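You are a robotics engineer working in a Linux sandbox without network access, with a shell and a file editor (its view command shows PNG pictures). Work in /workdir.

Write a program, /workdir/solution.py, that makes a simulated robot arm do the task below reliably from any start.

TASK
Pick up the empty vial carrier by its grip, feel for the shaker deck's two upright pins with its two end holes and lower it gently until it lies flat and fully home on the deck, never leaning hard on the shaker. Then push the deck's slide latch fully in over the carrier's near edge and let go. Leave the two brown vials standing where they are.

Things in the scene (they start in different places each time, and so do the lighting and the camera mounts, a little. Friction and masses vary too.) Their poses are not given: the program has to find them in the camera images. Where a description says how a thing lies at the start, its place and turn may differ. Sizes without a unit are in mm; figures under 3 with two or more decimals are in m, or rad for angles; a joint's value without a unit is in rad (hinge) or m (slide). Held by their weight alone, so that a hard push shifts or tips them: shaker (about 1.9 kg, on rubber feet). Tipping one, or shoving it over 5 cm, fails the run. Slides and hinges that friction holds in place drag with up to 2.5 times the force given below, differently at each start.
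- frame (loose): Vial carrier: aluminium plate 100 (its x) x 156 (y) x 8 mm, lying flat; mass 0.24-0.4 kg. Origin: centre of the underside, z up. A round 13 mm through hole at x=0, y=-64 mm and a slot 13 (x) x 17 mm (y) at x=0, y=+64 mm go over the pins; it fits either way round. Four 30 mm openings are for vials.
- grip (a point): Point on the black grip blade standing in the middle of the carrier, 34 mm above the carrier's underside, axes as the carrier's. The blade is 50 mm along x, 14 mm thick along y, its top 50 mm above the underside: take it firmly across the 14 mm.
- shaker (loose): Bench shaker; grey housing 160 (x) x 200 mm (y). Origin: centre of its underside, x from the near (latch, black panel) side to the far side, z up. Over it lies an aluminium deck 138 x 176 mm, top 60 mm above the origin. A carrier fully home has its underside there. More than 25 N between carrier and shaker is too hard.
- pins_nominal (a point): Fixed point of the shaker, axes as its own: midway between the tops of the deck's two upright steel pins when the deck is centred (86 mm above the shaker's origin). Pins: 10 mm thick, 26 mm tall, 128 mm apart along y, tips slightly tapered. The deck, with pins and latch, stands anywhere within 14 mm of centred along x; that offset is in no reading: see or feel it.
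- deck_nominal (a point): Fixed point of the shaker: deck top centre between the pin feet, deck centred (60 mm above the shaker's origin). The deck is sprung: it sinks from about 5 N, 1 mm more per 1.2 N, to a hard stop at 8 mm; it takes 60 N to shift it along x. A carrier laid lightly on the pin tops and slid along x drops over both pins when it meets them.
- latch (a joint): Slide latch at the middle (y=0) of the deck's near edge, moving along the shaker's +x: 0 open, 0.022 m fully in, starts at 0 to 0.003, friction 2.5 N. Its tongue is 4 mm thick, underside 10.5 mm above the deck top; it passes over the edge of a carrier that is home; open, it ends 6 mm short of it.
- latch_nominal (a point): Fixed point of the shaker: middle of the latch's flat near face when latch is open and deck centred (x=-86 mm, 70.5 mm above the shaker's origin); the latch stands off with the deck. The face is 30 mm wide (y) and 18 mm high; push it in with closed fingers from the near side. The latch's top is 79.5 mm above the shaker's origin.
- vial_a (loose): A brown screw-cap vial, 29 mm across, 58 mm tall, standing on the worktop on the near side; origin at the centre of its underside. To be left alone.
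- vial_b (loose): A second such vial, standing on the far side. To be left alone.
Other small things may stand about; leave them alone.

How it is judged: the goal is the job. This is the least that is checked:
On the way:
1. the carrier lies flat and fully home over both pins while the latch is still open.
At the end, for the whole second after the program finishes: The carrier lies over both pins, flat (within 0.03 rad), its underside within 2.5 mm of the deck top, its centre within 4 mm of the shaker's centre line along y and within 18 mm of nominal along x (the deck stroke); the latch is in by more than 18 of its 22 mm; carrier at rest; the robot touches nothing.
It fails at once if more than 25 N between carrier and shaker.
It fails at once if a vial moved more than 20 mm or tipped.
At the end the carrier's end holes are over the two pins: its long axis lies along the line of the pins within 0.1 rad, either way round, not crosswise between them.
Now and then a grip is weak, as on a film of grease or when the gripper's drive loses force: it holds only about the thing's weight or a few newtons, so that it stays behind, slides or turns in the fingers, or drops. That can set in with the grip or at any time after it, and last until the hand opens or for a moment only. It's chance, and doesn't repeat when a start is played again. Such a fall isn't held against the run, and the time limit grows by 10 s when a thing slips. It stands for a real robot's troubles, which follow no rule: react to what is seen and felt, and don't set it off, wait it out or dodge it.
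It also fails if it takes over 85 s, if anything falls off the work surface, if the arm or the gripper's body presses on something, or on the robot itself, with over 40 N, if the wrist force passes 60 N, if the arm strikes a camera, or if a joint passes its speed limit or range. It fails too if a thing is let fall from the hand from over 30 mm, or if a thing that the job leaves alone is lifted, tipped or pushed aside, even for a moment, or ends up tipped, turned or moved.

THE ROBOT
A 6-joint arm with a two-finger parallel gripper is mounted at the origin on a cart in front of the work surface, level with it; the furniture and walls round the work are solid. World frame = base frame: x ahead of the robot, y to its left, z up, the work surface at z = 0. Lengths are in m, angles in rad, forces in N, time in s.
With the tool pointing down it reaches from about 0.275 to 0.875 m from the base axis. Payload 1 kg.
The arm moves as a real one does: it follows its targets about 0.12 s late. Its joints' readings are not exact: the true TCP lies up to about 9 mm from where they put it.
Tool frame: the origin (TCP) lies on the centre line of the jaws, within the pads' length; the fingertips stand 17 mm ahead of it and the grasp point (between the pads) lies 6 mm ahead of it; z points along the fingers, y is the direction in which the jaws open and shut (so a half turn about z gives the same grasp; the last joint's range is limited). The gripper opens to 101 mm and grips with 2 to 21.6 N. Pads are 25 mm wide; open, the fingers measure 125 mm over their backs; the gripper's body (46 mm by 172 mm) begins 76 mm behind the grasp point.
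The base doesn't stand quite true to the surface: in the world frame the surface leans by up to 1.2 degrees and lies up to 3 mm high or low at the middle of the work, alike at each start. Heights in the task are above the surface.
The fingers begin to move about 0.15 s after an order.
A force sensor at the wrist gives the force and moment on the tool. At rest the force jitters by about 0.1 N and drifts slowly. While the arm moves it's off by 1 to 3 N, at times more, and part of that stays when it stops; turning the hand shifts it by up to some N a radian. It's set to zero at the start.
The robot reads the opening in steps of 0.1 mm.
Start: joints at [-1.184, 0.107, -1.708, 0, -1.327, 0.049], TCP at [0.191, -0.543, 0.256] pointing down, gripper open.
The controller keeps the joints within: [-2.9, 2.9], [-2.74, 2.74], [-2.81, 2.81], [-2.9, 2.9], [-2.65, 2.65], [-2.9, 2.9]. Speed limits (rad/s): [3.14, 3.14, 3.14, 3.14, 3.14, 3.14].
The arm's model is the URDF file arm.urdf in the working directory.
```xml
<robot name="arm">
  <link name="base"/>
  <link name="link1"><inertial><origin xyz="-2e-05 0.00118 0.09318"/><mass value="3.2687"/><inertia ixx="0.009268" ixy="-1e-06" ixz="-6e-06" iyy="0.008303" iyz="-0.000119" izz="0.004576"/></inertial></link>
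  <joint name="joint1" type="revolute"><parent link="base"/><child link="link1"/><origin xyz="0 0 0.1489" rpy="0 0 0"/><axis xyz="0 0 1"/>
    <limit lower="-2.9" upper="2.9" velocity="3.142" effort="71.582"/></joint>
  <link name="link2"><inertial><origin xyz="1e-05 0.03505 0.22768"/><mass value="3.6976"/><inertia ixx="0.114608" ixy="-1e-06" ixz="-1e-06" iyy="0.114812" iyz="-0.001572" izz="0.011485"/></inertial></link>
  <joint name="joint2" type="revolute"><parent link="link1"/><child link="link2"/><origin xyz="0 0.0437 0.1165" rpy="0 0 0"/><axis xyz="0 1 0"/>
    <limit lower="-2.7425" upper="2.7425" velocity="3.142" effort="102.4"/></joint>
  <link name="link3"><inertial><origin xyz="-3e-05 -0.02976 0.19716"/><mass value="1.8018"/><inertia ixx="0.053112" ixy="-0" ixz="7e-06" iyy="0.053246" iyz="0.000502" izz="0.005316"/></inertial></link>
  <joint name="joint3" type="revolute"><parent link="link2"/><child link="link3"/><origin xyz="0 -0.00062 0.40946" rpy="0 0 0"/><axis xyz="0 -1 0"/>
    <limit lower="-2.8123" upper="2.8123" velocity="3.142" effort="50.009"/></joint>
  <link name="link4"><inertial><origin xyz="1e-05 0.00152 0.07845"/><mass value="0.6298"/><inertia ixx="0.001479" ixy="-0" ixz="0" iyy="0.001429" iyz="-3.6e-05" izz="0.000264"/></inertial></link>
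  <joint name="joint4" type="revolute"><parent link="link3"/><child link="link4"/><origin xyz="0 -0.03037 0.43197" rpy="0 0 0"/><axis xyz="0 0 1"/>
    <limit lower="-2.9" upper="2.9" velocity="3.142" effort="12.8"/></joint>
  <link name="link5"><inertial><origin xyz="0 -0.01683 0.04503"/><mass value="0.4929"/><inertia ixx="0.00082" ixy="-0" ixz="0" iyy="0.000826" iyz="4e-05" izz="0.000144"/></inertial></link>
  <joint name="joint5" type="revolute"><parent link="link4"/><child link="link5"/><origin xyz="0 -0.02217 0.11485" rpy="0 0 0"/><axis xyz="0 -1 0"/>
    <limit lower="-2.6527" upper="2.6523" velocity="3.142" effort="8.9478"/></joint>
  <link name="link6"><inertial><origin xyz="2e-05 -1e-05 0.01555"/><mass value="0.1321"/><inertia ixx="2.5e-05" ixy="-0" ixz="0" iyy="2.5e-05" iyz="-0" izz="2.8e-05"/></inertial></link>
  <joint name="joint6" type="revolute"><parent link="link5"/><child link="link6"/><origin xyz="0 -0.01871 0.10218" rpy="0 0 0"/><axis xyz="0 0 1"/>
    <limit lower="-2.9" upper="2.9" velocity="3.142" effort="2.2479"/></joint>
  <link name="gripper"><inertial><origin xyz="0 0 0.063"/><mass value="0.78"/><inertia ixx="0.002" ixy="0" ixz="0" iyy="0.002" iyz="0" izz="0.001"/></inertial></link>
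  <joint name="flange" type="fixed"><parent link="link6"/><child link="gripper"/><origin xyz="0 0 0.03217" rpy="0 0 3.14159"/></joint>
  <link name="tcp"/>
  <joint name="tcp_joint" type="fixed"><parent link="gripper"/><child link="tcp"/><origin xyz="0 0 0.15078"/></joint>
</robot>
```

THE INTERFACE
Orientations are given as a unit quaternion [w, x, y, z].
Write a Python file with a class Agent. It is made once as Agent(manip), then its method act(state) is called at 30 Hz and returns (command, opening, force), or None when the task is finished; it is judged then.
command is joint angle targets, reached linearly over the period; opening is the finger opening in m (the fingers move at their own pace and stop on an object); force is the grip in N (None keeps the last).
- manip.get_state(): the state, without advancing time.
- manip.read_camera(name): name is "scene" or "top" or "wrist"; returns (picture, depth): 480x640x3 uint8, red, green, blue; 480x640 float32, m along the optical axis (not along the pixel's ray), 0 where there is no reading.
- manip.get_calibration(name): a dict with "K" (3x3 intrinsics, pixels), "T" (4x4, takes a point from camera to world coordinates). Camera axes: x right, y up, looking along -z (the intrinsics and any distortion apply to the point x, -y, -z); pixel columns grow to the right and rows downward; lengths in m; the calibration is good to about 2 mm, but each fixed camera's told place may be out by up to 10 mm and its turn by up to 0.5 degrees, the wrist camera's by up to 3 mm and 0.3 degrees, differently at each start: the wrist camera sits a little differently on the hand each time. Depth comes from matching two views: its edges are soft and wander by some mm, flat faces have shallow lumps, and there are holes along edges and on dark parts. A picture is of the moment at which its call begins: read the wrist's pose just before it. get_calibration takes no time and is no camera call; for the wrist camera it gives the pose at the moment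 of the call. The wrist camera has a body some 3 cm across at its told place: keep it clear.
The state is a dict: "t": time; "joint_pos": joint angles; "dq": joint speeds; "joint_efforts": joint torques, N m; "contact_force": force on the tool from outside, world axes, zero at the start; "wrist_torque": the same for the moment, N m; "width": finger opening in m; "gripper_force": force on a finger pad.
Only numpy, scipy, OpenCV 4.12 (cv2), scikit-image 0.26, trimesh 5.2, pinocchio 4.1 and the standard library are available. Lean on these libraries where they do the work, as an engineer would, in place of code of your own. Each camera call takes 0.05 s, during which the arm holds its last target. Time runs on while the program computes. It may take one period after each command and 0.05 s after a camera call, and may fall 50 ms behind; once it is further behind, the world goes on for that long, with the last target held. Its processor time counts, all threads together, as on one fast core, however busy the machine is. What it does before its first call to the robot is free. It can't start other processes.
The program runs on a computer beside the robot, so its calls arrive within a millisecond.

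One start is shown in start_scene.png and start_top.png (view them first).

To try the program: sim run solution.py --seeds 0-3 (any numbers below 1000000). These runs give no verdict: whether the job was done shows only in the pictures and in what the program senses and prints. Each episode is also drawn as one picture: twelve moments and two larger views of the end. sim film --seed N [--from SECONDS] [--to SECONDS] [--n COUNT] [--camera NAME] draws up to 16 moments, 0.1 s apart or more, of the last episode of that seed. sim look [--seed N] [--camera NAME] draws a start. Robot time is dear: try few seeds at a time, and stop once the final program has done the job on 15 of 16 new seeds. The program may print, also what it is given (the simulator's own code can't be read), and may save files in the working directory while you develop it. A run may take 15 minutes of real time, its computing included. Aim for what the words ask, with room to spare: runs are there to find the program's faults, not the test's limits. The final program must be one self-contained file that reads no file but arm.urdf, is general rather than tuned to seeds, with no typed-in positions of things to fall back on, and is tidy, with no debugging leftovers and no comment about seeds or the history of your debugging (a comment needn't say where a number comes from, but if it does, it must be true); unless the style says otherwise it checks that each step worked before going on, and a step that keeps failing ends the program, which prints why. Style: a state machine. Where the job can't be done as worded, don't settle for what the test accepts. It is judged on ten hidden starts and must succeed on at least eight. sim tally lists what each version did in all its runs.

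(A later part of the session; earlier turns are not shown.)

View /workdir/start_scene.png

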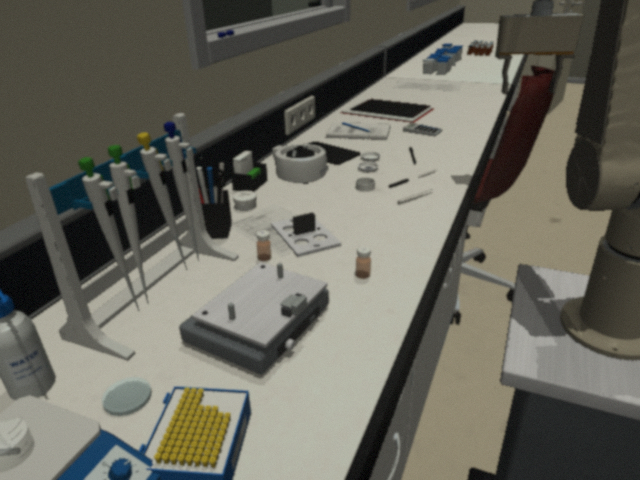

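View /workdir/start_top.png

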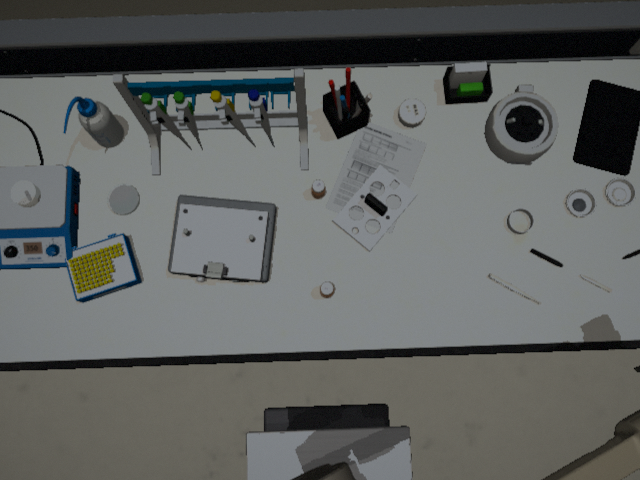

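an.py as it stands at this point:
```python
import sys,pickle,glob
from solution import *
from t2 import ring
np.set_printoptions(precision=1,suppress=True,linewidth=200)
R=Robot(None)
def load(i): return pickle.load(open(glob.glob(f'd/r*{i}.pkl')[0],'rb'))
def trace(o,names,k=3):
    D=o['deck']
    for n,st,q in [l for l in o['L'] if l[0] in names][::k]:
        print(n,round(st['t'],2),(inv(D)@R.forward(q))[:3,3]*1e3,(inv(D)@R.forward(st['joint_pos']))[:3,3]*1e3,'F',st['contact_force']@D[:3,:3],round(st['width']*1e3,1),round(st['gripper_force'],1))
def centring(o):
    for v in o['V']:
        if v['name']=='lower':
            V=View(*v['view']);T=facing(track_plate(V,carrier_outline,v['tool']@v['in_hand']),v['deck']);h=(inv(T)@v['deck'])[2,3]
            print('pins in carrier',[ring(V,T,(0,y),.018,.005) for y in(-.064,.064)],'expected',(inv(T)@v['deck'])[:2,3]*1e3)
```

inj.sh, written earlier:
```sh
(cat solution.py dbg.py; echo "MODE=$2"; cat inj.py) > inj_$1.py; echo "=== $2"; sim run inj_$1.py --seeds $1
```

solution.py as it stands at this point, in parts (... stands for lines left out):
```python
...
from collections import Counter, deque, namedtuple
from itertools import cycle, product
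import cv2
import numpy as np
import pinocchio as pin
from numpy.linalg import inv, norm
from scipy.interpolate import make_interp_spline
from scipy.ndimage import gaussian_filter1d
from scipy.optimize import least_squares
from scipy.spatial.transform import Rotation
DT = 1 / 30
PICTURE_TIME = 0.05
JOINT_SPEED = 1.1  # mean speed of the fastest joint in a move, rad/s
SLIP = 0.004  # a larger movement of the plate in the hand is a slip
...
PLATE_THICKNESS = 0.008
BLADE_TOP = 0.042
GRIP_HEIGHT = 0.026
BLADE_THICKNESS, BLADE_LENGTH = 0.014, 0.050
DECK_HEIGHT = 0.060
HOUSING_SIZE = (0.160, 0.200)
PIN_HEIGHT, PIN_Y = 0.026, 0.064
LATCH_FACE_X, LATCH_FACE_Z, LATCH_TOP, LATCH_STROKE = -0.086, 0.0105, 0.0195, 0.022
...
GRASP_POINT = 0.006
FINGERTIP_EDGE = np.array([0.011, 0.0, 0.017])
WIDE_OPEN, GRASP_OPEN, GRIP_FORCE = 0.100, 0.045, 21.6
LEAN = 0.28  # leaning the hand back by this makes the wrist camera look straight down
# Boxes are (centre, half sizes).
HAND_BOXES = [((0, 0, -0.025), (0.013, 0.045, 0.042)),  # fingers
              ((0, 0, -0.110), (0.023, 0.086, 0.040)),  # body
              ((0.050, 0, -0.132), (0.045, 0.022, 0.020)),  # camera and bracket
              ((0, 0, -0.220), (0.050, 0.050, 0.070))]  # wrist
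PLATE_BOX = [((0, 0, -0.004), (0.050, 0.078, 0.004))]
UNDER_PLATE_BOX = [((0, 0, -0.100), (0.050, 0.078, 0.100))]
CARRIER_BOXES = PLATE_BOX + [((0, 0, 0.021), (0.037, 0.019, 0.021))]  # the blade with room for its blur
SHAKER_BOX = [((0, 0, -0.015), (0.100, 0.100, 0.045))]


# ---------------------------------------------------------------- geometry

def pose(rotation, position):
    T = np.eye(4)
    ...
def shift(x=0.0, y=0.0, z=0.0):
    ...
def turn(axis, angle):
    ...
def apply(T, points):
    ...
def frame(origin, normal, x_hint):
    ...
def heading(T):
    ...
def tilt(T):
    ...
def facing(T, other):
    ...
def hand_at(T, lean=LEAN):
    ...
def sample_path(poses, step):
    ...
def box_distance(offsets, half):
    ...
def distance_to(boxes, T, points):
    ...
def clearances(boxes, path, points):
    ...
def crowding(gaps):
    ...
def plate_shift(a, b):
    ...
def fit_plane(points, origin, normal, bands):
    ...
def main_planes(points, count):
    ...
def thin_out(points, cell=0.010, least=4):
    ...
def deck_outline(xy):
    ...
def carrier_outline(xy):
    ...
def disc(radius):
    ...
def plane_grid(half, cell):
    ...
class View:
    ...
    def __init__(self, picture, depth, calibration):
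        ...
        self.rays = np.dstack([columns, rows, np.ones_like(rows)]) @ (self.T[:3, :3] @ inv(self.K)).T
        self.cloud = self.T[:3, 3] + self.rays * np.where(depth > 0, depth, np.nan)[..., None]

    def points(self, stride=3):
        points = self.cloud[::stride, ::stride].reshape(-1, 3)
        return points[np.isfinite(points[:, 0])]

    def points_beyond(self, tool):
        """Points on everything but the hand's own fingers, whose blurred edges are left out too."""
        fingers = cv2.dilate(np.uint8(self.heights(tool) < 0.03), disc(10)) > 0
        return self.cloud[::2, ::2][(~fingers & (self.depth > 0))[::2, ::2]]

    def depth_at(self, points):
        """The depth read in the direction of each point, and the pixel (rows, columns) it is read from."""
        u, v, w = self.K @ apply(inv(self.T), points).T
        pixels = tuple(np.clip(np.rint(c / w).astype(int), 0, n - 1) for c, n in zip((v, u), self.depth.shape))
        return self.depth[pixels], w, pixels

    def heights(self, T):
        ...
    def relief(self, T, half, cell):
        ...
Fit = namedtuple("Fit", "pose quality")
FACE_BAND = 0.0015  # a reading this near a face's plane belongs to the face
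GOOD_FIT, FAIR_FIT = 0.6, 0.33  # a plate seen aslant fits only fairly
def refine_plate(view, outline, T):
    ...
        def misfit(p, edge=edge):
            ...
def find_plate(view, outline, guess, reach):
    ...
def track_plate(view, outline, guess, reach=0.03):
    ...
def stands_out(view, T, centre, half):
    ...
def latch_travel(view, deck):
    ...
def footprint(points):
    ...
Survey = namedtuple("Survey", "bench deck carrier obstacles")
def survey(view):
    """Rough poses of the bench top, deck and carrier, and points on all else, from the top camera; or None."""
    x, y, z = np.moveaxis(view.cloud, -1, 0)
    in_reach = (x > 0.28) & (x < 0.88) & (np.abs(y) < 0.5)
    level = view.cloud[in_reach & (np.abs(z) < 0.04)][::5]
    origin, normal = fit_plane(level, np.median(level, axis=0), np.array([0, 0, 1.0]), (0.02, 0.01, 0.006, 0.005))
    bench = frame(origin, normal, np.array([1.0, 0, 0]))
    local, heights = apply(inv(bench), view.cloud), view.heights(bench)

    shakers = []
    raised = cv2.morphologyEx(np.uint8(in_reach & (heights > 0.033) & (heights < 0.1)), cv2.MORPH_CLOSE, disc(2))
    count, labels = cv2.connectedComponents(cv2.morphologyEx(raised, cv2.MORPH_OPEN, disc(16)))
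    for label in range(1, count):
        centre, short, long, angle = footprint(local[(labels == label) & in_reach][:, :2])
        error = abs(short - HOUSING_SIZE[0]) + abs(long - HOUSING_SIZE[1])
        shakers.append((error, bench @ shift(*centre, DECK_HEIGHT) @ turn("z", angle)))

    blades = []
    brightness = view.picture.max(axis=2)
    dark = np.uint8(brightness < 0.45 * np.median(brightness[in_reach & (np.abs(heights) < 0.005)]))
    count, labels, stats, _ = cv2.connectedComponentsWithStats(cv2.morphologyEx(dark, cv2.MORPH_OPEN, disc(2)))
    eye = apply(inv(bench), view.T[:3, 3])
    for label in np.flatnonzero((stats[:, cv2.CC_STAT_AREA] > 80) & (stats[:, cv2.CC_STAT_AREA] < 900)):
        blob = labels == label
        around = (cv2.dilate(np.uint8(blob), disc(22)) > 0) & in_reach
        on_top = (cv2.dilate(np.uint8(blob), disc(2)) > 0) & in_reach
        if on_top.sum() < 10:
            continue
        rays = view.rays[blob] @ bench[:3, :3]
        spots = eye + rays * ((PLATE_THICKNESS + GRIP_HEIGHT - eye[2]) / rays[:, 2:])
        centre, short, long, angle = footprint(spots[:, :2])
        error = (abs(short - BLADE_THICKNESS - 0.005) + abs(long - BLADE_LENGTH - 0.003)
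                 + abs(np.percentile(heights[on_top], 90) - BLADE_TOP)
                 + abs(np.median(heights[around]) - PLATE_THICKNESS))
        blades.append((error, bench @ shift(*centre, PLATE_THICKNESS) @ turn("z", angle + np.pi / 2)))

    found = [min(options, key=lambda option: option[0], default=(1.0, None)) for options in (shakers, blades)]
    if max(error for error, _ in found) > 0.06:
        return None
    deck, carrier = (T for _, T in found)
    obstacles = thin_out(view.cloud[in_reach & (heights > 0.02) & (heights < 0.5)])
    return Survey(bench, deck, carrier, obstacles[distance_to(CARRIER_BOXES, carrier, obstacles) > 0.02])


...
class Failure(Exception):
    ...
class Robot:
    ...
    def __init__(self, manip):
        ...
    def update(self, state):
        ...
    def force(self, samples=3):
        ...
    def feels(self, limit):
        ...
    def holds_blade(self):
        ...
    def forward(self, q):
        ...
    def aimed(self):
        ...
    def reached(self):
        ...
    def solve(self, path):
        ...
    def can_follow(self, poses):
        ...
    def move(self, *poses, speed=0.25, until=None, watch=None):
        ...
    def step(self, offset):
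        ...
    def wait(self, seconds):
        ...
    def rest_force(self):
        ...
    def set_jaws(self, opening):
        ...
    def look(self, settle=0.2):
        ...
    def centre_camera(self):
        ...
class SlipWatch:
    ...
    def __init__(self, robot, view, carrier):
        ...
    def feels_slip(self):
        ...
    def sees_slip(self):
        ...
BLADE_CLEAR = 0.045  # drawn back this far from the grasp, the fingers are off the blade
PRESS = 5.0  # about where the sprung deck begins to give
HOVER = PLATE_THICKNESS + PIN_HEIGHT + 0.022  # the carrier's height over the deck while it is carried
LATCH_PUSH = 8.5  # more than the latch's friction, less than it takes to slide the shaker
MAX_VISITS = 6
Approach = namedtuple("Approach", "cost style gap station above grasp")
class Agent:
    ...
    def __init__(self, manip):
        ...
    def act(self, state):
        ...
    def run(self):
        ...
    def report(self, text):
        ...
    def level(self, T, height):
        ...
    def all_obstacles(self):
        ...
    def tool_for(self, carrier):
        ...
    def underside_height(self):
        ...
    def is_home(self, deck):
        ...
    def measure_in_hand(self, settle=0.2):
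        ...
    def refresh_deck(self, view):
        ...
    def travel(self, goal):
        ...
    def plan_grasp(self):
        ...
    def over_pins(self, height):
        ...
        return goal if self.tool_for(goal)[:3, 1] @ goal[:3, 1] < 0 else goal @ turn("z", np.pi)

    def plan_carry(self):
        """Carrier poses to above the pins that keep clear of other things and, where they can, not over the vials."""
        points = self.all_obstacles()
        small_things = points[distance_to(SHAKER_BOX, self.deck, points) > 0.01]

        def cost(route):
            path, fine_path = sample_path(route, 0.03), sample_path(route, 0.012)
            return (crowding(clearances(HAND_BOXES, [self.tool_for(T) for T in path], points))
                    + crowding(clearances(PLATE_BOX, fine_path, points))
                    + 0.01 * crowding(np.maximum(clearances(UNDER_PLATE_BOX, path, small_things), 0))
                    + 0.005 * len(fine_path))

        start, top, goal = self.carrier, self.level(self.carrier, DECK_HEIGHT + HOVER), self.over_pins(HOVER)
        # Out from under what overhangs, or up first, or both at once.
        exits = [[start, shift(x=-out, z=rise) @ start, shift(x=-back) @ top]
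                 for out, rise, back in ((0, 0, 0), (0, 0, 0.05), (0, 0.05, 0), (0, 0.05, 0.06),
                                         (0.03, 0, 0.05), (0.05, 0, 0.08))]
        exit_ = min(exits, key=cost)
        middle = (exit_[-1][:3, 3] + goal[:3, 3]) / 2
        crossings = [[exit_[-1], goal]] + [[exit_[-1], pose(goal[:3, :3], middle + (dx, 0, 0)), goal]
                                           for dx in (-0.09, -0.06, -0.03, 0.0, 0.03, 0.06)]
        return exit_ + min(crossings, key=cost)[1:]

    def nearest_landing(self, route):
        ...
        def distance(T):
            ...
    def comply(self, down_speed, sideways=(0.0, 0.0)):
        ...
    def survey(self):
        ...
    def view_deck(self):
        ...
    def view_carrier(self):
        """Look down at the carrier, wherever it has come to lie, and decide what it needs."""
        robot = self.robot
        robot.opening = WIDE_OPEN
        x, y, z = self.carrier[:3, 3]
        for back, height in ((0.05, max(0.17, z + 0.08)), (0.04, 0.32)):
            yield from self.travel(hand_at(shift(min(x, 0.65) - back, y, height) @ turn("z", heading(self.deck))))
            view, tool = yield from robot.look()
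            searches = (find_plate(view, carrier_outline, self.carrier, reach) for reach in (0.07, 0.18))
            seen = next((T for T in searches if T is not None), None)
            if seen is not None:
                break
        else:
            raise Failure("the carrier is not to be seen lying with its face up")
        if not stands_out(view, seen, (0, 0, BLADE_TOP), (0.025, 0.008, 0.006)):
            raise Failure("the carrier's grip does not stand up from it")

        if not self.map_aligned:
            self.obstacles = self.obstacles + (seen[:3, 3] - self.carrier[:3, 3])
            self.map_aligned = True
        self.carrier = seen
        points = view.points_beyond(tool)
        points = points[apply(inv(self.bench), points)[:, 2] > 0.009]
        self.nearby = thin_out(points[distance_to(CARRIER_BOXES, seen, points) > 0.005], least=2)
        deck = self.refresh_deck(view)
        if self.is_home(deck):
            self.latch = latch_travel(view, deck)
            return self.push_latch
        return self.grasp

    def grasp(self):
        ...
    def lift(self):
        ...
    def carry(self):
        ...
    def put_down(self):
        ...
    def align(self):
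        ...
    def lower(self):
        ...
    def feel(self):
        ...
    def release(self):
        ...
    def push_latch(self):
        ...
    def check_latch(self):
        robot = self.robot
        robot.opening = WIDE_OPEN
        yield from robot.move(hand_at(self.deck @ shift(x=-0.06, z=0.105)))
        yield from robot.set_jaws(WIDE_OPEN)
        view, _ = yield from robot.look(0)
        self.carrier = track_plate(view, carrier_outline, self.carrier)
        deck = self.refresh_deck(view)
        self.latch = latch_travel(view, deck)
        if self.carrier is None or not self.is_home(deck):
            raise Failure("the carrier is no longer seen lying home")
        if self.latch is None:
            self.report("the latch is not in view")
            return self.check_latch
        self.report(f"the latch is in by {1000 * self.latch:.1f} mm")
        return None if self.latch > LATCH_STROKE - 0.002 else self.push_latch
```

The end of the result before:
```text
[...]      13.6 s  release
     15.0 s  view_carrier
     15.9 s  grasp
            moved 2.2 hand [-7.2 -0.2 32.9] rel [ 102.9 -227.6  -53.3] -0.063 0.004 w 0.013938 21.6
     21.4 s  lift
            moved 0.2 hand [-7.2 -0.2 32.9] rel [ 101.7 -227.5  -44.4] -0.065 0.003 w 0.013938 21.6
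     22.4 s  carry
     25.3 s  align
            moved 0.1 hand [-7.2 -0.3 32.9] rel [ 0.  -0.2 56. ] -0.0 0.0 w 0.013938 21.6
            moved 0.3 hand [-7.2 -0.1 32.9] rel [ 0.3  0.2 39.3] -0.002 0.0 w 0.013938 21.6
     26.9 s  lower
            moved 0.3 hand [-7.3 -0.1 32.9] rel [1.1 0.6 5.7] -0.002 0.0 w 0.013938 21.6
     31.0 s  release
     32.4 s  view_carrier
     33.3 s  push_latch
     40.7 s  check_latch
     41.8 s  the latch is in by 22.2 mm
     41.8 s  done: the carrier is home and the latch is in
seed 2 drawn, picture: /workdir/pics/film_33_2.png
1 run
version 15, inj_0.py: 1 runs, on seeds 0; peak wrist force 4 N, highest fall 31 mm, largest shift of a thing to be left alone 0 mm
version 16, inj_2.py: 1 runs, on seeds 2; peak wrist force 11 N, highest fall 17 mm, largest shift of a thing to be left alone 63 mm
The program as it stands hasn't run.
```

```bash
cd /workdir; cat > t5.py <<'E'
from an import *
o=load('15412555');v=o['V'][-1];V=View(*v['view'])
A=Agent(None);A.deck=o['deck'];A.bench=A.deck@shift(z=-.06);A.obstacles=o['obs'];A.nearby=o['nearby']
A.carrier=C=find_plate(V,carrier_outline,v['carrier'],.07);A.robot.target=o['L'][-1][2];print(C*100)
P=A.all_obstacles()
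for lean in(.28,-.15,.6,1.):
    g=hand_at(C@shift(z=GRIP_HEIGHT),lean)@shift(z=-.006);ab=g@shift(z=-.045);way=[shift(z=.06)@ab,ab,g]
    d=distance_to(HAND_BOXES,g,P);k=d.argmin()
    print(lean,A.robot.can_follow(way),clearances(HAND_BOXES,sample_path([A.robot.aimed(),way[0]],.03),P)*1e3,clearances(HAND_BOXES,sample_path(way,.015),P)*1e3,k<len(A.obstacles),apply(inv(C),P[k])*1e3,P[k]*1e3)
print(A.plan_grasp())
o=load('38883526');D=o['deck']
print([((inv(D)@R.forward(q))[:2,3]*1e3).round().tolist() for n,st,q in o['L'][::6] if n=='carry'])
p=apply(inv(D),o['obs']);print(p[(p[:,1]<-.115)&(p[:,1]>-.25)&(p[:,0]<.15)][::2]*1e3)
E
python3 t5.py
```

```text
[[ 99.8   2.5  -5.9  57. ]
 [ -5.9  72.1 -69.1  10.7]
 [  2.6  69.3  72.1   6.7]
 [  0.    0.    0.  100. ]]
0.28 True [86.5 89.9 95.4 87.8 79.5] [ 79.5  66.7  54.9  44.2  33.5  22.9  11.7   0.4 -10.8] False [ -1.4 -28.8  25.4] [566.7  68.5  65.8]
-0.15 True [86.5 89.9 94.6 95.  86.  79.5] [ 79.5  66.4  54.3  43.5  32.7  17.7   2.7 -10.2] False [ -1.4 -28.8  25.4] [566.7  68.5  65.8]
0.6 True [86.5 87.4 90.  90.  79.8 71.8] [ 71.8  58.5  46.3  35.5  24.7  13.8   3.7 -11.3] False [ -1.4 -28.8  25.4] [566.7  68.5  65.8]
1.0 True [86.5 84.8 84.2 84.7 78.5 68.2 59.7] [ 59.7  48.8  38.5  29.5  21.4  13.8   5.5   4.9  -0.6 -11.8] False [ -1.4 -28.8  25.4] [566.7  68.5  65.8]
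None
[[118.0, -254.0], [117.0, -254.0], [117.0, -254.0], [117.0, -253.0], [100.0, -230.0], [72.0, -191.0], [47.0, -155.0], [29.0, -119.0], [17.0, -72.0], [100.0, -227.0], [100.0, -227.0], [100.0, -227.0], [101.0, -227.0], [96.0, -223.0], [60.0, -190.0], [15.0, -147.0], [-7.0, -98.0], [-5.0, -48.0], [-3.0, -16.0], [-2.0, -2.0], [-2.0, -0.0]]
[[ -90.4 -141.5  -35. ]
 [ -83.3 -163.4  -33.3]
 [ -79.2 -160.8  -15.2]
 [ -84.3 -153.3  -12.1]
 [ -88.1 -141.1  -24.7]
 [ -82.5 -143.8   -6. ]
 [ -84.8 -135.2  -24.6]
 [ -73.9 -159.   -16.2]
 [ -71.6 -149.3  -14.4]
 [ -74.5 -140.6  -13.4]
 [ -75.  -130.3  -33.9]
 [ -65.6 -137.5  -35.1]
 [ 118.7 -145.   -36.9]
 [ 117.  -139.4  -17.1]
 [ 116.2 -130.   -36.4]
 [ 130.9 -141.6  -18.4]
 [ 127.4 -136.2   -8.2]
 [ 127.2 -127.6  -28.6]]
```

```bash
cd /workdir; python3 - <<'E'
def rep(a,b,new):
    global s
    i=s.index(a);j=s.index(b,i);s=s[:i]+new+s[j:]
def sub(a,b):
    global s
    assert a in s,a
    s=s.replace(a,b)
s=open('p1.py').read()
rep("    def points_beyond","    def depth_at",'''    def surroundings(self, tool, carrier):
        """Points on everything but the fingers and the carrier, whose blurred edges are left out too."""
        cloud = self.cloud[::2, ::2]
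        own = (apply(inv(tool), cloud)[..., 2] < 0.03) | (distance_to(BLADE_BOX, carrier, cloud) < 0.003)
        points = cloud[(cv2.dilate(np.uint8(own), disc(5)) == 0) & np.isfinite(cloud[..., 0])]
        return points[distance_to(PLATE_BOX, carrier, points) > 0.005]

''')
rep("CARRIER_BOXES =","SHAKER_BOX","BLADE_BOX = [((0, 0, 0.024), (0.025, 0.007, 0.018))]\n")
sub("distance_to(CARRIER_BOXES, carrier, obstacles) > 0.02","distance_to(PLATE_BOX + BLADE_BOX, carrier, obstacles) > 0.03")
open('p1.py','w').write(s)
s=open('p2.py').read()
rep("        points = view.points_beyond","        deck = self.refresh_deck",'''        points = view.surroundings(tool, seen)
        self.nearby = thin_out(points[apply(inv(self.bench), points)[:, 2] > 0.009], least=2)
''')
rep("        def cost(route)","        start, top, goal",'''        def cost(route):
            path, fine_path = sample_path(route, 0.03), sample_path(route, 0.012)
            berth = np.maximum(clearances(UNDER_PLATE_BOX, path, small_things), 0)
            return (crowding(clearances(HAND_BOXES, [self.tool_for(T) for T in path], points))
                    + crowding(clearances(PLATE_BOX, fine_path, points))
                    + 0.2 * np.sum(np.maximum(0, 1 - berth / 0.07) ** 2) + 0.005 * len(fine_path))

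''')
sub("small_things = points[distance_to(SHAKER_BOX, self.deck, points) > 0.01]","""low = apply(inv(self.bench), points)[:, 2] < 0.07
        small_things = points[low & (distance_to(SHAKER_BOX, self.deck, points) > 0.015)]""")
sub("where they can, not over the vials","where they can, well aside of the vials")
open('p2.py','w').write(s)
E
cat p1.py p2.py > solution.py; cat > t6.py <<'E'
from an import *
import time
for i in '38883526 15412555 09032398 41863600 13577491 95686735 07428038 06549948 46309751'.split():
    o=load(i);v=o['V'][2];V=View(*v['view']);A=Agent(None);D=A.deck=v['deck'];A.bench=D@shift(z=-.06);A.obstacles=o['obs']
    C=find_plate(V,carrier_outline,v['carrier'],.07);p=V.surroundings(v['tool'],C);A.nearby=thin_out(p[apply(inv(A.bench),p)[:,2]>.009],least=2)
    A.carrier=C;A.robot.target=[l[2] for l in o['L'] if l[0]=='grasp'][0];g=A.plan_grasp();A.in_hand=inv(g.grasp)@C;A.carrier=shift(z=.009)@C
    t=time.time();r=A.plan_carry();t=time.time()-t;P=A.all_obstacles();q=apply(inv(D),P);vi=q[(q[:,2]>-.02)&(q[:,2]<.01)&(distance_to(SHAKER_BOX,D,P)>.012)&(P[:,0]<.70)&(abs(P[:,1])<.15)]
    print(i,g.style,round(g.gap,3),round(t,2),[((inv(D)@T)[:3,3]*1e3).round().tolist() for T in r],'vials',vi[vi[:,0]<0].mean(0)[:2]*1e3,vi[vi[:,0]>0].mean(0)[:2]*1e3,'berth',round(clearances(UNDER_PLATE_BOX,sample_path(r[2:],.01),apply(D,vi)).min()*1e3))
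E
OMP_NUM_THREADS=1 python3 t6.py; sh inj.sh 0 "('drop',.16)"; sim tally | tail -2
```

```text
38883526 (3.141592653589793, 0.28) 0.036 0.1 [[119.0, -256.0, -44.0], [120.0, -255.0, 6.0], [119.0, -256.0, 56.0], [30.0, -133.0, 57.0], [0.0, -0.0, 56.0]] vials [ -78.5 -149.9] [ 124.  -137.2] berth -23
15412555 (0, 0.28) 0.093 0.09 [[62.0, -344.0, -41.0], [32.0, -350.0, -40.0], [13.0, -354.0, 57.0], [-52.0, -189.0, 58.0], [0.0, 0.0, 56.0]] vials [-142.3 -269.1] [  80.  -217.8] berth 30
09032398 (3.141592653589793, 0.28) 0.07 0.08 [[-49.0, 339.0, -42.0], [-99.0, 340.0, -41.0], [-128.0, 340.0, 57.0], [-154.0, 172.0, 58.0], [0.0, -0.0, 56.0]] vials [-55.2 220.5] [nan nan] berth 4
41863600 (3.141592653589793, 0.28) 0.013 0.1 [[108.0, 279.0, -43.0], [58.0, 274.0, -42.0], [28.0, 271.0, 58.0], [44.0, 139.0, 56.0], [-0.0, 0.0, 56.0]] vials [-104.4  149.3] [146.7 114.3] berth 40
13577491 (0, 0.28) 0.108 0.1 [[-34.0, -277.0, -42.0], [-34.0, -277.0, -42.0], [-34.0, -277.0, 56.0], [43.0, -135.0, 55.0], [0.0, 0.0, 56.0]] vials [-107. -134.] [130.6 -98.3] berth 26
95686735 (0, 0.28) 0.076 0.09 [[13.0, 286.0, -41.0], [-17.0, 283.0, -41.0], [-37.0, 281.0, 57.0], [-18.0, 140.0, 56.0], [0.0, 0.0, 56.0]] vials [-101.7  161.3] [ 90. 160.] berth 21
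07428038 (3.141592653589793, 0.28) 0.031 0.1 [[109.0, 307.0, -43.0], [80.0, 313.0, -42.0], [60.0, 316.0, 57.0], [30.0, 158.0, 56.0], [0.0, 0.0, 56.0]] vials [-116.2  158.9] [156.1  22.4] berth 65
06549948 (3.141592653589793, 0.28) 0.131 0.08 [[67.0, -317.0, -42.0], [67.0, -316.0, 8.0], [67.0, -317.0, 56.0], [33.0, -159.0, 56.0], [-0.0, 0.0, 56.0]] vials [ -92.9 -160.3] [126.5 -78.7] berth 33
46309751 (3.141592653589793, 0.28) 0.09 0.09 [[-77.0, -449.0, -43.0], [-76.0, -448.0, 7.0], [-77.0, -449.0, 56.0], [-69.0, -221.0, 57.0], [0.0, -0.0, 56.0]] vials [-175.9 -231. ] [  34.1 -237.5] berth 23
=== ('drop',.16)
seed 0: ran (43.46 s, 1.59 s of it while the program computed)
  peaks (forces smoothed over 0.04 s; joint_speed as a share of its limit): {'wrist_N': 10.23, 'joint_speed': 0.58}
  printed:
      0.0 s  survey
      0.0 s  view_deck
    ID 96614424 camoff 1.1 [0.602 0.211] [ 0.603 -0.135] 0.99
      3.6 s  view_carrier
      5.7 s  grasp
            moved 3.8 hand [-10.7  -0.5  31.5] rel [  60.5 -347.3  -50.9] 1.177 0.011 w 0.013938 21.6
     10.7 s  lift
            moved 0.1 hand [-10.6  -0.4  31.5] rel [  59.3 -346.9  -41.8] 1.177 0.012 w 0.013938 21.6
     11.7 s  carry
       INJECT 14.6417
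     14.8 s  the grip is giving way
     14.9 s  the carrier is not in the hand
     14.9 s  release
     16.3 s  view_carrier
     17.2 s  grasp
            moved 1.1 hand [-7.6 -0.2 31.6] rel [   6.6 -204.4  -51.3] 0.082 0.004 w 0.013938 21.6
     21.7 s  lift
            moved 0.2 hand [-7.6 -0.3 31.6] rel [   5.5 -204.3  -42.3] 0.08 0.002 w 0.013938 21.6
     22.6 s  carry
     25.5 s  align
            moved 0.2 hand [-7.5 -0.4 31.6] rel [-0.  -0.2 56. ] -0.001 0.001 w 0.013938 21.6
            moved 0.1 hand [-7.6 -0.4 31.6] rel [ 0.3  0.5 39.3] 0.001 0.001 w 0.013938 21.6
     27.1 s  lower
            moved 0.4 hand [-7.7 -0.2 31.6] rel [1.3 0.7 5.8] -0.0 0.001 w 0.013938 21.6
     31.1 s  release
     32.6 s  view_carrier
     33.4 s  push_latch
     40.9 s  check_latch
     42.0 s  the latch is in by 22.2 mm
     42.0 s  done: the carrier is home and the latch is in
seed 0 drawn, picture: /workdir/pics/film_34_0.png
1 run
version 17, inj_0.py: 1 runs, on seeds 0; peak wrist force 10 N, highest fall 17 mm, largest shift of a thing to be left alone 0 mm
The program as it stands hasn't run.
/workdir/t6.py:8: RuntimeWarning: Mean of empty slice.
  print(i,g.style,round(g.gap,3),round(t,2),[((inv(D)@T)[:3,3]*1e3).round().tolist() for T in r],'vials',vi[vi[:,0]<0].mean(0)[:2]*1e3,vi[vi[:,0]>0].mean(0)[:2]*1e3,'berth',round(clearances(UNDER_PLATE_BOX,sample_path(r[2:],.01),apply(D,vi)).min()*1e3))
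numpy/_core/_methods.py:136: RuntimeWarning: invalid value encountered in divide
  ret = um.true_divide(
```

```bash
cd /workdir; python3 - <<'E'
def rep(a,b,new):
    global s
    i=s.index(a);j=s.index(b,i);s=s[:i]+new+s[j:]
s=open('p2.py').read()
rep("        middle = (exit_","        return exit_ +",'''        # Straight across, or along a lane that runs nearer or farther than the pins.
        crossings = [[exit_[-1], goal]]
        for lane, shares in product((-0.06, -0.03, 0.0, 0.03, 0.06), ((0.5,), (0.8, 0.4))):
            bends = [shift(x=lane, y=share * (top[1, 3] - goal[1, 3])) @ goal for share in shares]
            crossings.append([exit_[-1], *bends, goal])
''')
open('p2.py','w').write(s)
E
cat p1.py p2.py > solution.py; OMP_NUM_THREADS=1 python3 t6.py 2>/dev/null; sed -i 's/A.robot.target=o\[.L.\]\[-1\]\[2\];print(C\*100)/A.robot.target=o["L"][-1][2];p=V.surroundings(v["tool"],C);A.nearby=thin_out(p[apply(inv(A.bench),p)[:,2]>.009],least=2)/' t5.py; python3 t5.py | head -8; awk 'length>120{print FILENAME": "FNR}' solution.py; sed -n '/^# -* the job/,$p' solution.py
```

```text
38883526 (3.141592653589793, 0.28) 0.036 0.15 [[119.0, -256.0, -44.0], [120.0, -255.0, 6.0], [119.0, -256.0, 56.0], [23.0, -134.0, 58.0], [0.0, -0.0, 56.0]] vials [ -78.5 -149.9] [ 124.  -137.2] berth -20
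15412555 (0, 0.28) 0.093 0.15 [[62.0, -344.0, -41.0], [32.0, -350.0, -40.0], [13.0, -354.0, 57.0], [-24.0, -183.0, 61.0], [0.0, 0.0, 56.0]] vials [-142.3 -269.1] [  80.  -217.8] berth 31
09032398 (3.141592653589793, 0.28) 0.07 0.12 [[-49.0, 339.0, -42.0], [-99.0, 340.0, -41.0], [-128.0, 340.0, 57.0], [66.0, 269.0, 51.0], [63.0, 134.0, 53.0], [0.0, -0.0, 56.0]] vials [-55.2 220.5] [nan nan] berth -9
41863600 (3.141592653589793, 0.28) 0.013 0.13 [[108.0, 279.0, -43.0], [58.0, 274.0, -42.0], [28.0, 271.0, 58.0], [46.0, 139.0, 53.0], [-0.0, 0.0, 56.0]] vials [-104.4  149.3] [146.7 114.3] berth 38
13577491 (0, 0.28) 0.108 0.14 [[-34.0, -277.0, -42.0], [-34.0, -277.0, -42.0], [-34.0, -277.0, 56.0], [13.0, -220.0, 60.0], [6.0, -110.0, 58.0], [0.0, 0.0, 56.0]] vials [-107. -134.] [130.6 -98.3] berth 41
95686735 (0, 0.28) 0.076 0.12 [[13.0, 286.0, -41.0], [-17.0, 283.0, -41.0], [-37.0, 281.0, 57.0], [-16.0, 140.0, 55.0], [0.0, 0.0, 56.0]] vials [-101.7  161.3] [ 90. 160.] berth 23
07428038 (3.141592653589793, 0.28) 0.031 0.15 [[109.0, 307.0, -43.0], [80.0, 313.0, -42.0], [60.0, 316.0, 57.0], [58.0, 153.0, 53.0], [0.0, 0.0, 56.0]] vials [-116.2  158.9] [156.1  22.4] berth 63
06549948 (3.141592653589793, 0.28) 0.131 0.11 [[67.0, -317.0, -42.0], [67.0, -316.0, 8.0], [67.0, -317.0, 56.0], [28.0, -159.0, 59.0], [-0.0, 0.0, 56.0]] vials [ -92.9 -160.3] [126.5 -78.7] berth 38
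46309751 (3.141592653589793, 0.28) 0.09 0.13 [[-77.0, -449.0, -43.0], [-76.0, -448.0, 7.0], [-77.0, -449.0, 56.0], [-83.0, -220.0, 61.0], [0.0, -0.0, 56.0]] vials [-175.9 -231. ] [  34.1 -237.5] berth 32
0.28 True [ 86.5  89.9  95.4 103.2 111.3] [111.3 101.3  91.9  81.5  70.7  59.9  48.7  37.7  26.7] False [ -9.6  24.3 -14.9] [562.1 135.1  73.3]
-0.15 True [86.5 89.9 94.6 95.  93.5 86. ] [86.  86.3 81.5 73.3 65.8 53.3 39.  25.5] True [ 21.4  17.3 -10.2] [592.7 124.9  72.6]
0.6 True [ 86.5  87.4  90.   93.5  98.6 101.8] [101.8  89.4  78.   67.6  57.8  50.1  37.   25. ] False [ -9.6  24.3 -14.9] [562.1 135.1  73.3]
1.0 True [86.5 84.8 84.2 84.7 86.  88.5 67.5] [67.5 56.7 46.  35.2 24.6 14.8 14.8 14.8 14.8 15.5] True [-148.1 -100.8   92.6] [414.5 -21.2  60.6]
Approach(cost=np.float64(0.01304885708594477), style=(0, 0.28), gap=np.float64(0.026732386242278645), station=array([[ 0.9, -0. ,  0.3,  0.6],
       [-0.2, -0.7,  0.6,  0.1],
       [ 0.2, -0.7, -0.7,  0.2],
       [ 0. ,  0. ,  0. ,  1. ]]), above=array([[ 0.9, -0. ,  0.3,  0.6],
solution.py: 654
solution.py: 686
# ---------------------------------------------------------------- the job

BLADE_CLEAR = 0.045  # drawn back this far from the grasp, the fingers are off the blade
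PRESS = 5.0  # about where the sprung deck begins to give
HOVER = PLATE_THICKNESS + PIN_HEIGHT + 0.022  # the carrier's height over the deck while it is carried
LATCH_PUSH = 8.5  # more than the latch's friction, less than it takes to slide the shaker
MAX_VISITS = 6

Approach = namedtuple("Approach", "cost style gap station above grasp")


class Agent:
    """The state machine. Each state is a generator method that does one step, checks it and names the next state.

    survey > view_deck > view_carrier > grasp > lift > carry > align > lower > release > view_carrier > push_latch
    > check_latch. A carrier caught on the pin tops goes through `feel`; one that slips, through `put_down`.
    """

    def __init__(self, manip):
        self.robot = Robot(manip)
        self.machine = self.run()
        self.bench = self.deck = self.carrier = None
        self.obstacles = None  # points from the top camera
        self.nearby = np.empty((0, 3))  # points from the last view of the carrier
        self.map_aligned = False
        self.blocked = Counter()  # styles of approach that have met something
        self.landing = self.in_hand = self.watch = self.hanging_force = self.latch = None

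    def act(self, state):
        self.robot.update(state)
        try:
            next(self.machine)
        except StopIteration:
            return None
        return self.robot.target, self.robot.opening, GRIP_FORCE

    def run(self):
        state, visits = self.survey, Counter()
        try:
            while state:
                name = state.__name__
                visits[name] += 1
                if visits[name] > MAX_VISITS:
                    raise Failure(f"still not done after {MAX_VISITS} tries")
                self.report(name)
                state = yield from state()
            self.report("done: the carrier is home and the latch is in")
        except Failure as failure:
            self.report(f"gave up in {name}: {failure}")

    def report(self, text):
        print(f"{self.robot.state['t']:5.1f} s  {text}")

    # -- helpers

    def level(self, T, height):
        """T laid parallel to the bench at `height` over it."""
        normal = self.bench[:3, 2]
        rise = height - (T[:3, 3] - self.bench[:3, 3]) @ normal
        return frame(T[:3, 3] + rise * normal, normal, T[:3, 0])

    def all_obstacles(self):
        return np.vstack([self.obstacles, self.nearby])

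    def tool_for(self, carrier):
        return carrier @ inv(self.in_hand)

    def underside_height(self):
        """The held carrier's height over the deck, by the joints' readings."""
        return (inv(self.deck) @ self.robot.reached() @ self.in_hand)[2, 3] - PLATE_THICKNESS

    def is_home(self, deck):
        relative = inv(deck) @ facing(self.carrier, deck)
        x, y, z = relative[:3, 3]
        return (abs(x) < 0.004 and abs(y) < 0.004 and abs(z - PLATE_THICKNESS) < 0.002
                and tilt(relative) < 0.025 and abs(heading(relative)) < 0.06)

    def measure_in_hand(self, settle=0.2):
        """Measure the carrier's pose in the hand. Returns how far it has moved there, or None if it is not held."""
        view, tool = yield from self.robot.look(settle)
        expected = tool @ self.in_hand
        seen = track_plate(view, carrier_outline, expected) if self.robot.holds_blade() else None
        self.carrier = expected if seen is None else seen
        if seen is None:
            self.report("the carrier is not in the hand")
            return None
        self.in_hand = inv(tool) @ seen
        self.watch = SlipWatch(self.robot, view, seen)
        return plate_shift(expected, seen)

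    def refresh_deck(self, view):
        """The deck's pose in a view where the carrier may hide part of it. It is kept if the deck has clearly moved.

        Views from aside are not used: the arm's readings err differently there than over the pins.
        """
        if norm((view.T - self.deck)[:2, 3]) > 0.07:
            return self.deck
        fit = refine_plate(view, deck_outline, self.deck)
        if fit.quality < GOOD_FIT:
            return self.deck
        if plate_shift(fit.pose, self.deck) > 0.003:
            self.deck = fit.pose
        return fit.pose

    def travel(self, goal):
        """Move the empty hand to `goal`, drawing back first if that keeps it clearer of things."""
        start, points = self.robot.aimed(), self.all_obstacles()
        ways = [start, goal], [start, shift(x=-0.07, z=0.05) @ start, goal]
        way = min(ways, key=lambda way: crowding(clearances(HAND_BOXES, sample_path(way, 0.02), points)) + 0.3 * len(way))
        yield from self.robot.move(*way[1:], speed=0.3)

    def plan_grasp(self):
        """The approach to the blade that keeps the hand clearest of other things, now and when seating; or None."""
        points, options = self.all_obstacles(), []
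        for side, lean in product((0, np.pi), (LEAN, -0.15, 0.1, 0.45, 0.6, 0.8, 1.0)):
            grip = self.carrier @ turn("z", side) @ shift(z=GRIP_HEIGHT)
            if abs(heading(grip)) > 2.4:
                continue
            grasp = hand_at(grip, lean) @ shift(z=-GRASP_POINT)
            above = grasp @ shift(z=-BLADE_CLEAR)
            seating = [hand_at(self.deck @ shift(z=z + GRIP_HEIGHT), lean) for z in (PLATE_THICKNESS, HOVER)]
            cost = (3 * abs(lean - LEAN) + 0.2 * abs(heading(grip)) + 100 * self.blocked[side, lean]
                    + crowding(clearances(HAND_BOXES[1:], seating, points)))
            for back in (0.0, 0.06):
                way = [shift(x=-back, z=0.06) @ above, above, grasp]
                transit = clearances(HAND_BOXES, sample_path([self.robot.aimed(), way[0]], 0.03), points)
                descent = clearances(HAND_BOXES, sample_path(way, 0.015), points)
                if transit.min() > 0.005 and descent.min() > -0.002 and self.robot.can_follow(way):
                    total = cost + back + crowding(transit) + crowding(descent)
                    options.append(Approach(total, (side, lean), descent.min(), *way))
                    if descent.min() > 0.03:
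                        break
        return min(options, key=lambda option: option.cost, default=None)

    def over_pins(self, height):
        """The held carrier's pose square over the pins, turned so that the camera is on the far side."""
        goal = self.deck @ shift(z=height)
        return goal if self.tool_for(goal)[:3, 1] @ goal[:3, 1] < 0 else goal @ turn("z", np.pi)

    def plan_carry(self):
        """Carrier poses to above the pins that keep clear of other things and, where they can, well aside of the vials."""
        points = self.all_obstacles()
        low = apply(inv(self.bench), points)[:, 2] < 0.07
        small_things = points[low & (distance_to(SHAKER_BOX, self.deck, points) > 0.015)]

        def cost(route):
            path, fine_path = sample_path(route, 0.03), sample_path(route, 0.012)
            berth = np.maximum(clearances(UNDER_PLATE_BOX, path, small_things), 0)
            return (crowding(clearances(HAND_BOXES, [self.tool_for(T) for T in path], points))
                    + crowding(clearances(PLATE_BOX, fine_path, points))
                    + 0.2 * np.sum(np.maximum(0, 1 - berth / 0.07) ** 2) + 0.005 * len(fine_path))

        start, top, goal = self.carrier, self.level(self.carrier, DECK_HEIGHT + HOVER), self.over_pins(HOVER)
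        # Out from under what overhangs, or up first, or both at once.
        exits = [[start, shift(x=-out, z=rise) @ start, shift(x=-back) @ top]
                 for out, rise, back in ((0, 0, 0), (0, 0, 0.05), (0, 0.05, 0), (0, 0.05, 0.06),
                                         (0.03, 0, 0.05), (0.05, 0, 0.08))]
        exit_ = min(exits, key=cost)
        # Straight across, or along a lane that runs nearer or farther than the pins.
        crossings = [[exit_[-1], goal]]
        for lane, shares in product((-0.06, -0.03, 0.0, 0.03, 0.06), ((0.5,), (0.8, 0.4))):
            bends = [shift(x=lane, y=share * (top[1, 3] - goal[1, 3])) @ goal for share in shares]
            crossings.append([exit_[-1], *bends, goal])
        return exit_ + min(crossings, key=cost)[1:]

    def nearest_landing(self, route):
        """The free place on the bench under `route` that is nearest the carrier; None if the pins are nearer."""
        def distance(T):
            return norm((T - self.carrier)[:2, 3])

        points = self.all_obstacles()
        for T in sorted(sample_path(route, 0.015), key=distance):
            if distance(T) > distance(self.deck):
                break
            column = [self.level(T, PLATE_THICKNESS + height) for height in (0.0, 0.03, 0.06)]
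            if min(clearances(PLATE_BOX, column, points).min(),
                   clearances(HAND_BOXES, [self.tool_for(T) for T in column], points).min()) > 0.012:
                return column[0]
        return None

    def comply(self, down_speed, sideways=(0.0, 0.0)):
        """One period's motion along the pins that gives way to side forces. Returns the contact force, deck axes."""
        force = (self.robot.force() - self.hanging_force) @ self.deck[:3, :3]
        give = 0.0004 * (force[:2] - np.clip(force[:2], -2.5, 2.5))
        yield from self.robot.step(self.deck[:3, :3] @ np.r_[give + sideways, -down_speed] * DT)
        return force

    # -- states

    def survey(self):
        """Find the bench, shaker and carrier roughly, and map what else stands about."""
        manip = self.robot.manip
        found = survey(View(*manip.read_camera("top"), manip.get_calibration("top")))
        if found is None:
            self.report("the top camera does not show both the shaker and the carrier")
            yield from self.robot.wait(0.3)
            return self.survey
        self.bench, self.deck, self.carrier, self.obstacles = found
        yield from self.robot.centre_camera()
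        return self.view_deck

    def view_deck(self):
        """Measure the deck from near where the hand will later hold the carrier over it."""
        station = hand_at(self.deck @ shift(x=-0.03, z=0.105))
        yield from self.robot.move(shift(x=-0.05, z=0.05) @ station, station, speed=0.35)
        view, _ = yield from self.robot.look(0.3)
        deck = find_plate(view, deck_outline, self.deck, 0.045)
        if deck is None or not all(stands_out(view, deck, (0, y, PIN_HEIGHT), (0.004,) * 3) for y in (-PIN_Y, PIN_Y)):
            self.report("the deck with its two pins is not in view")
            return self.view_deck
        self.deck, self.bench = deck, deck @ shift(z=-DECK_HEIGHT)
        travel = latch_travel(view, deck)
        if travel is None or travel > 0.008:
            raise Failure("the latch is not seen standing open")
        return self.view_carrier

    def view_carrier(self):
        """Look down at the carrier, wherever it has come to lie, and decide what it needs."""
        robot = self.robot
        robot.opening = WIDE_OPEN
        x, y, z = self.carrier[:3, 3]
        for back, height in ((0.05, max(0.17, z + 0.08)), (0.04, 0.32)):
            yield from self.travel(hand_at(shift(min(x, 0.65) - back, y, height) @ turn("z", heading(self.deck))))
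            view, tool = yield from robot.look()
            searches = (find_plate(view, carrier_outline, self.carrier, reach) for reach in (0.07, 0.18))
            seen = next((T for T in searches if T is not None), None)
            if seen is not None:
                break
        else:
            raise Failure("the carrier is not to be seen lying with its face up")
        if not stands_out(view, seen, (0, 0, BLADE_TOP), (0.025, 0.008, 0.006)):
            raise Failure("the carrier's grip does not stand up from it")

        if not self.map_aligned:
            self.obstacles = self.obstacles + (seen[:3, 3] - self.carrier[:3, 3])
            self.map_aligned = True
        self.carrier = seen
        points = view.surroundings(tool, seen)
        self.nearby = thin_out(points[apply(inv(self.bench), points)[:, 2] > 0.009], least=2)
        deck = self.refresh_deck(view)
        if self.is_home(deck):
            self.latch = latch_travel(view, deck)
            return self.push_latch
        return self.grasp

    def grasp(self):
        robot = self.robot
        plan = self.plan_grasp()
        if plan is None:
            raise Failure("there is no clear way to the carrier's grip")
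        robot.opening = GRASP_OPEN
        yield from robot.move(plan.station)
        for target, speed, limit in ((plan.above, 0.15 if plan.gap > 0.02 else 0.05, 8), (plan.grasp, 0.06, 7)):
            if not (yield from robot.move(target, speed=speed, until=robot.feels(limit))):
                self.report("the hand touched something on its way down")
                self.blocked[plan.style] += 1
                yield from robot.move(*([plan.above] if target is plan.grasp else []), plan.station, speed=0.15)
                return self.view_carrier
        yield from robot.set_jaws(0.0)
        self.in_hand = inv(plan.grasp) @ self.carrier
        if (yield from self.measure_in_hand(0.1)) is None:
            return self.release
        self.landing = self.carrier
        return self.lift

    def lift(self):
        """Raise the carrier a little and see that it has come along."""
        robot = self.robot
        on_shaker = distance_to(SHAKER_BOX, self.deck, self.carrier[None, :3, 3])[0] < 0.03
        rise = self.bench[:3, 2] * (PIN_HEIGHT + 0.008 if on_shaker else 0.010)
        snagged = robot.feels(12)
        yield from robot.move(shift(*rise) @ robot.aimed(), speed=0.05, until=snagged)
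        moved = yield from self.measure_in_hand()
        if moved is None:
            return self.release
        if moved > SLIP or snagged() or self.watch.feels_slip():
            self.report("the carrier does not come along as it should")
            return self.put_down
        return self.carry

    def carry(self):
        """Take the carrier to above the pins. If it slips, make for the nearest place where it can be set down."""
        robot, route = self.robot, self.plan_carry()
        if (yield from robot.move(*map(self.tool_for, route[1:]), speed=0.2, watch=self.watch)):
            return self.align
        self.report("the grip is giving way")
        if (yield from self.measure_in_hand(0.15)) is None:
            return self.release
        self.landing = self.nearest_landing(route)
        goal = self.over_pins(HOVER) if self.landing is None else self.landing
        # Over the shaker or a vial the carrier has to regain the height it has lost.
        height = (inv(self.bench) @ self.carrier)[2, 3]
        if norm((goal - self.carrier)[:2, 3]) > 0.02 and height > DECK_HEIGHT:
            height = max(height, DECK_HEIGHT + HOVER - 0.005)
        raised = shift(z=self.level(self.carrier, height)[2, 3] - self.carrier[2, 3]) @ robot.aimed()
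        yield from robot.move(raised, self.tool_for(self.level(goal, height)), speed=0.15, until=robot.feels(10))
        return self.align if self.landing is None else self.put_down

    def put_down(self):
        """Set a badly held carrier down on its landing place, to take a new grip."""
        robot, resting = self.robot, self.tool_for(self.landing)
        if robot.aimed()[2, 3] > resting[2, 3] + 0.015:
            yield from robot.move(shift(z=0.010) @ resting, speed=0.12, until=robot.feels(7))
        yield from robot.move(shift(z=-0.002) @ resting, speed=0.025, until=robot.feels(PRESS))
        self.carrier = self.landing
        return self.release

    def align(self):
        """Bring the end holes square over the pins, just above their tops, and look again until they are."""
        robot, underside = self.robot, shift(z=-PLATE_THICKNESS)
        for attempt in range(4):
            if (yield from self.measure_in_hand()) is None:
                return self.release
            holes, goal = self.carrier @ underside, self.over_pins(PIN_HEIGHT + 0.005)
            if attempt > 0:
                # A carrier that has tilted again hangs by its weight; turning the hand would not level it.
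                goal = goal @ pose((inv(frame(holes[:3, 3], goal[:3, 2], holes[:3, 0])) @ holes)[:3, :3], 0)
                ends = np.array([[0, -PIN_Y, 0], [0, PIN_Y, 0]])
                if norm((apply(goal, ends) - apply(holes, ends))[:, :2], axis=1).max() < 0.0008:
                    break
            far = norm((goal - holes)[:2, 3]) > 0.01
            way = [shift(z=0.015) @ goal] * int(far) + [goal]
            yield from robot.move(*(T @ inv(holes) @ robot.aimed() for T in way), speed=0.06, until=robot.feels(7))
        self.hanging_force = yield from robot.rest_force()
        return self.lower

    def lower(self):
        """Let the carrier down until something bears it, and tell by the height whether that is the deck."""
        robot = self.robot
        while self.underside_height() > -0.006:
            height = self.underside_height()
            force = yield from self.comply(0.018 if 0.007 < height < PIN_HEIGHT - 0.004 else 0.010)
            if force[2] > PRESS or norm(force) > 14 or not robot.holds_blade():
                break
        if (yield from self.measure_in_hand(0.1)) is None:
            return self.release
        if self.underside_height() > 0.003:
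            self.report(f"the carrier is held up {1000 * self.underside_height():.0f} mm over the deck")
            return self.feel
        for _ in range(round(1.0 / DT)):
            if (yield from self.comply(-0.004))[2] < PRESS:
                break
        return self.release

    def feel(self):
        """Slide the carrier to and fro on the pin tops, under a light press, until it drops over both."""
        offset, caught_at = np.zeros(2), self.underside_height()
        for target in 0.001 * np.array([(3, 0), (-3, 0), (-3, 2), (3, 2), (3, -2), (-3, -2), (-6, 0), (6, 0), (0, 0)]):
            while norm(target - offset) > 0.0003:
                velocity = 0.006 * (target - offset) / norm(target - offset)
                offset += velocity * DT
                press = (self.robot.force() - self.hanging_force) @ self.deck[:3, 2]
                force = yield from self.comply(np.clip(0.003 * (PRESS - press), -0.01, 0.01), velocity)
                if self.underside_height() < caught_at - 0.003 and force[2] < PRESS:
                    return self.lower
                if norm(force[:2]) > 9:
                    break
        yield from self.robot.move(self.tool_for(self.over_pins(HOVER)), speed=0.04, until=self.robot.feels(15))
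        return self.align

    def release(self):
        """Open the hand and draw it off the blade."""
        robot = self.robot
        if (yield from robot.set_jaws(GRASP_OPEN)) < GRASP_OPEN - 0.005:
            raise Failure("the hand does not open")
        yield from robot.move(robot.aimed() @ shift(z=-BLADE_CLEAR), speed=0.15)
        return self.view_carrier

    def push_latch(self):
        """Push the latch with the front edge of the closed fingertips until it meets its stop."""
        robot = self.robot
        along = self.deck[:3, 0]
        face = LATCH_FACE_X + min(self.latch or 0.0, 0.015)
        start = hand_at(self.deck @ shift(x=face - 0.012, z=LATCH_FACE_Z + 0.0025)) @ shift(*-FINGERTIP_EDGE)
        robot.opening = 0.0
        yield from robot.move(shift(z=0.07) @ start, shift(z=0.03) @ start)
        if (yield from robot.set_jaws(0.0)) > 0.003:
            raise Failure("the fingers do not close")
        if (yield from robot.move(start, speed=0.06, until=robot.feels(6))):
            zero = yield from robot.rest_force()
            for _ in range(round(4.5 / DT)):
                tip = apply(inv(self.deck) @ robot.reached(), FINGERTIP_EDGE)[0]
                remaining, push = LATCH_FACE_X + LATCH_STROKE - tip, zero - robot.force(2)
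                if remaining < -0.005 or push @ along > LATCH_PUSH or norm(push) > 14:
                    break
                yield from robot.step(along * (0.018 if remaining > 0.009 else 0.008) * DT)
        back = shift(*(-0.012 * along)) @ robot.aimed()
        yield from robot.move(back, speed=0.05)
        yield from robot.move(shift(z=0.06) @ back, speed=0.15)
        return self.check_latch

    def check_latch(self):
        robot = self.robot
        robot.opening = WIDE_OPEN
        yield from robot.move(hand_at(self.deck @ shift(x=-0.06, z=0.105)))
        yield from robot.set_jaws(WIDE_OPEN)
        view, _ = yield from robot.look(0)
        self.carrier = track_plate(view, carrier_outline, self.carrier)
        deck = self.refresh_deck(view)
        self.latch = latch_travel(view, deck)
        if self.carrier is None or not self.is_home(deck):
            raise Failure("the carrier is no longer seen lying home")
        if self.latch is None:
            self.report("the latch is not in view")
            return self.check_latch
        self.report(f"the latch is in by {1000 * self.latch:.1f} mm")
        return None if self.latch > LATCH_STROKE - 0.002 else self.push_latch
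```

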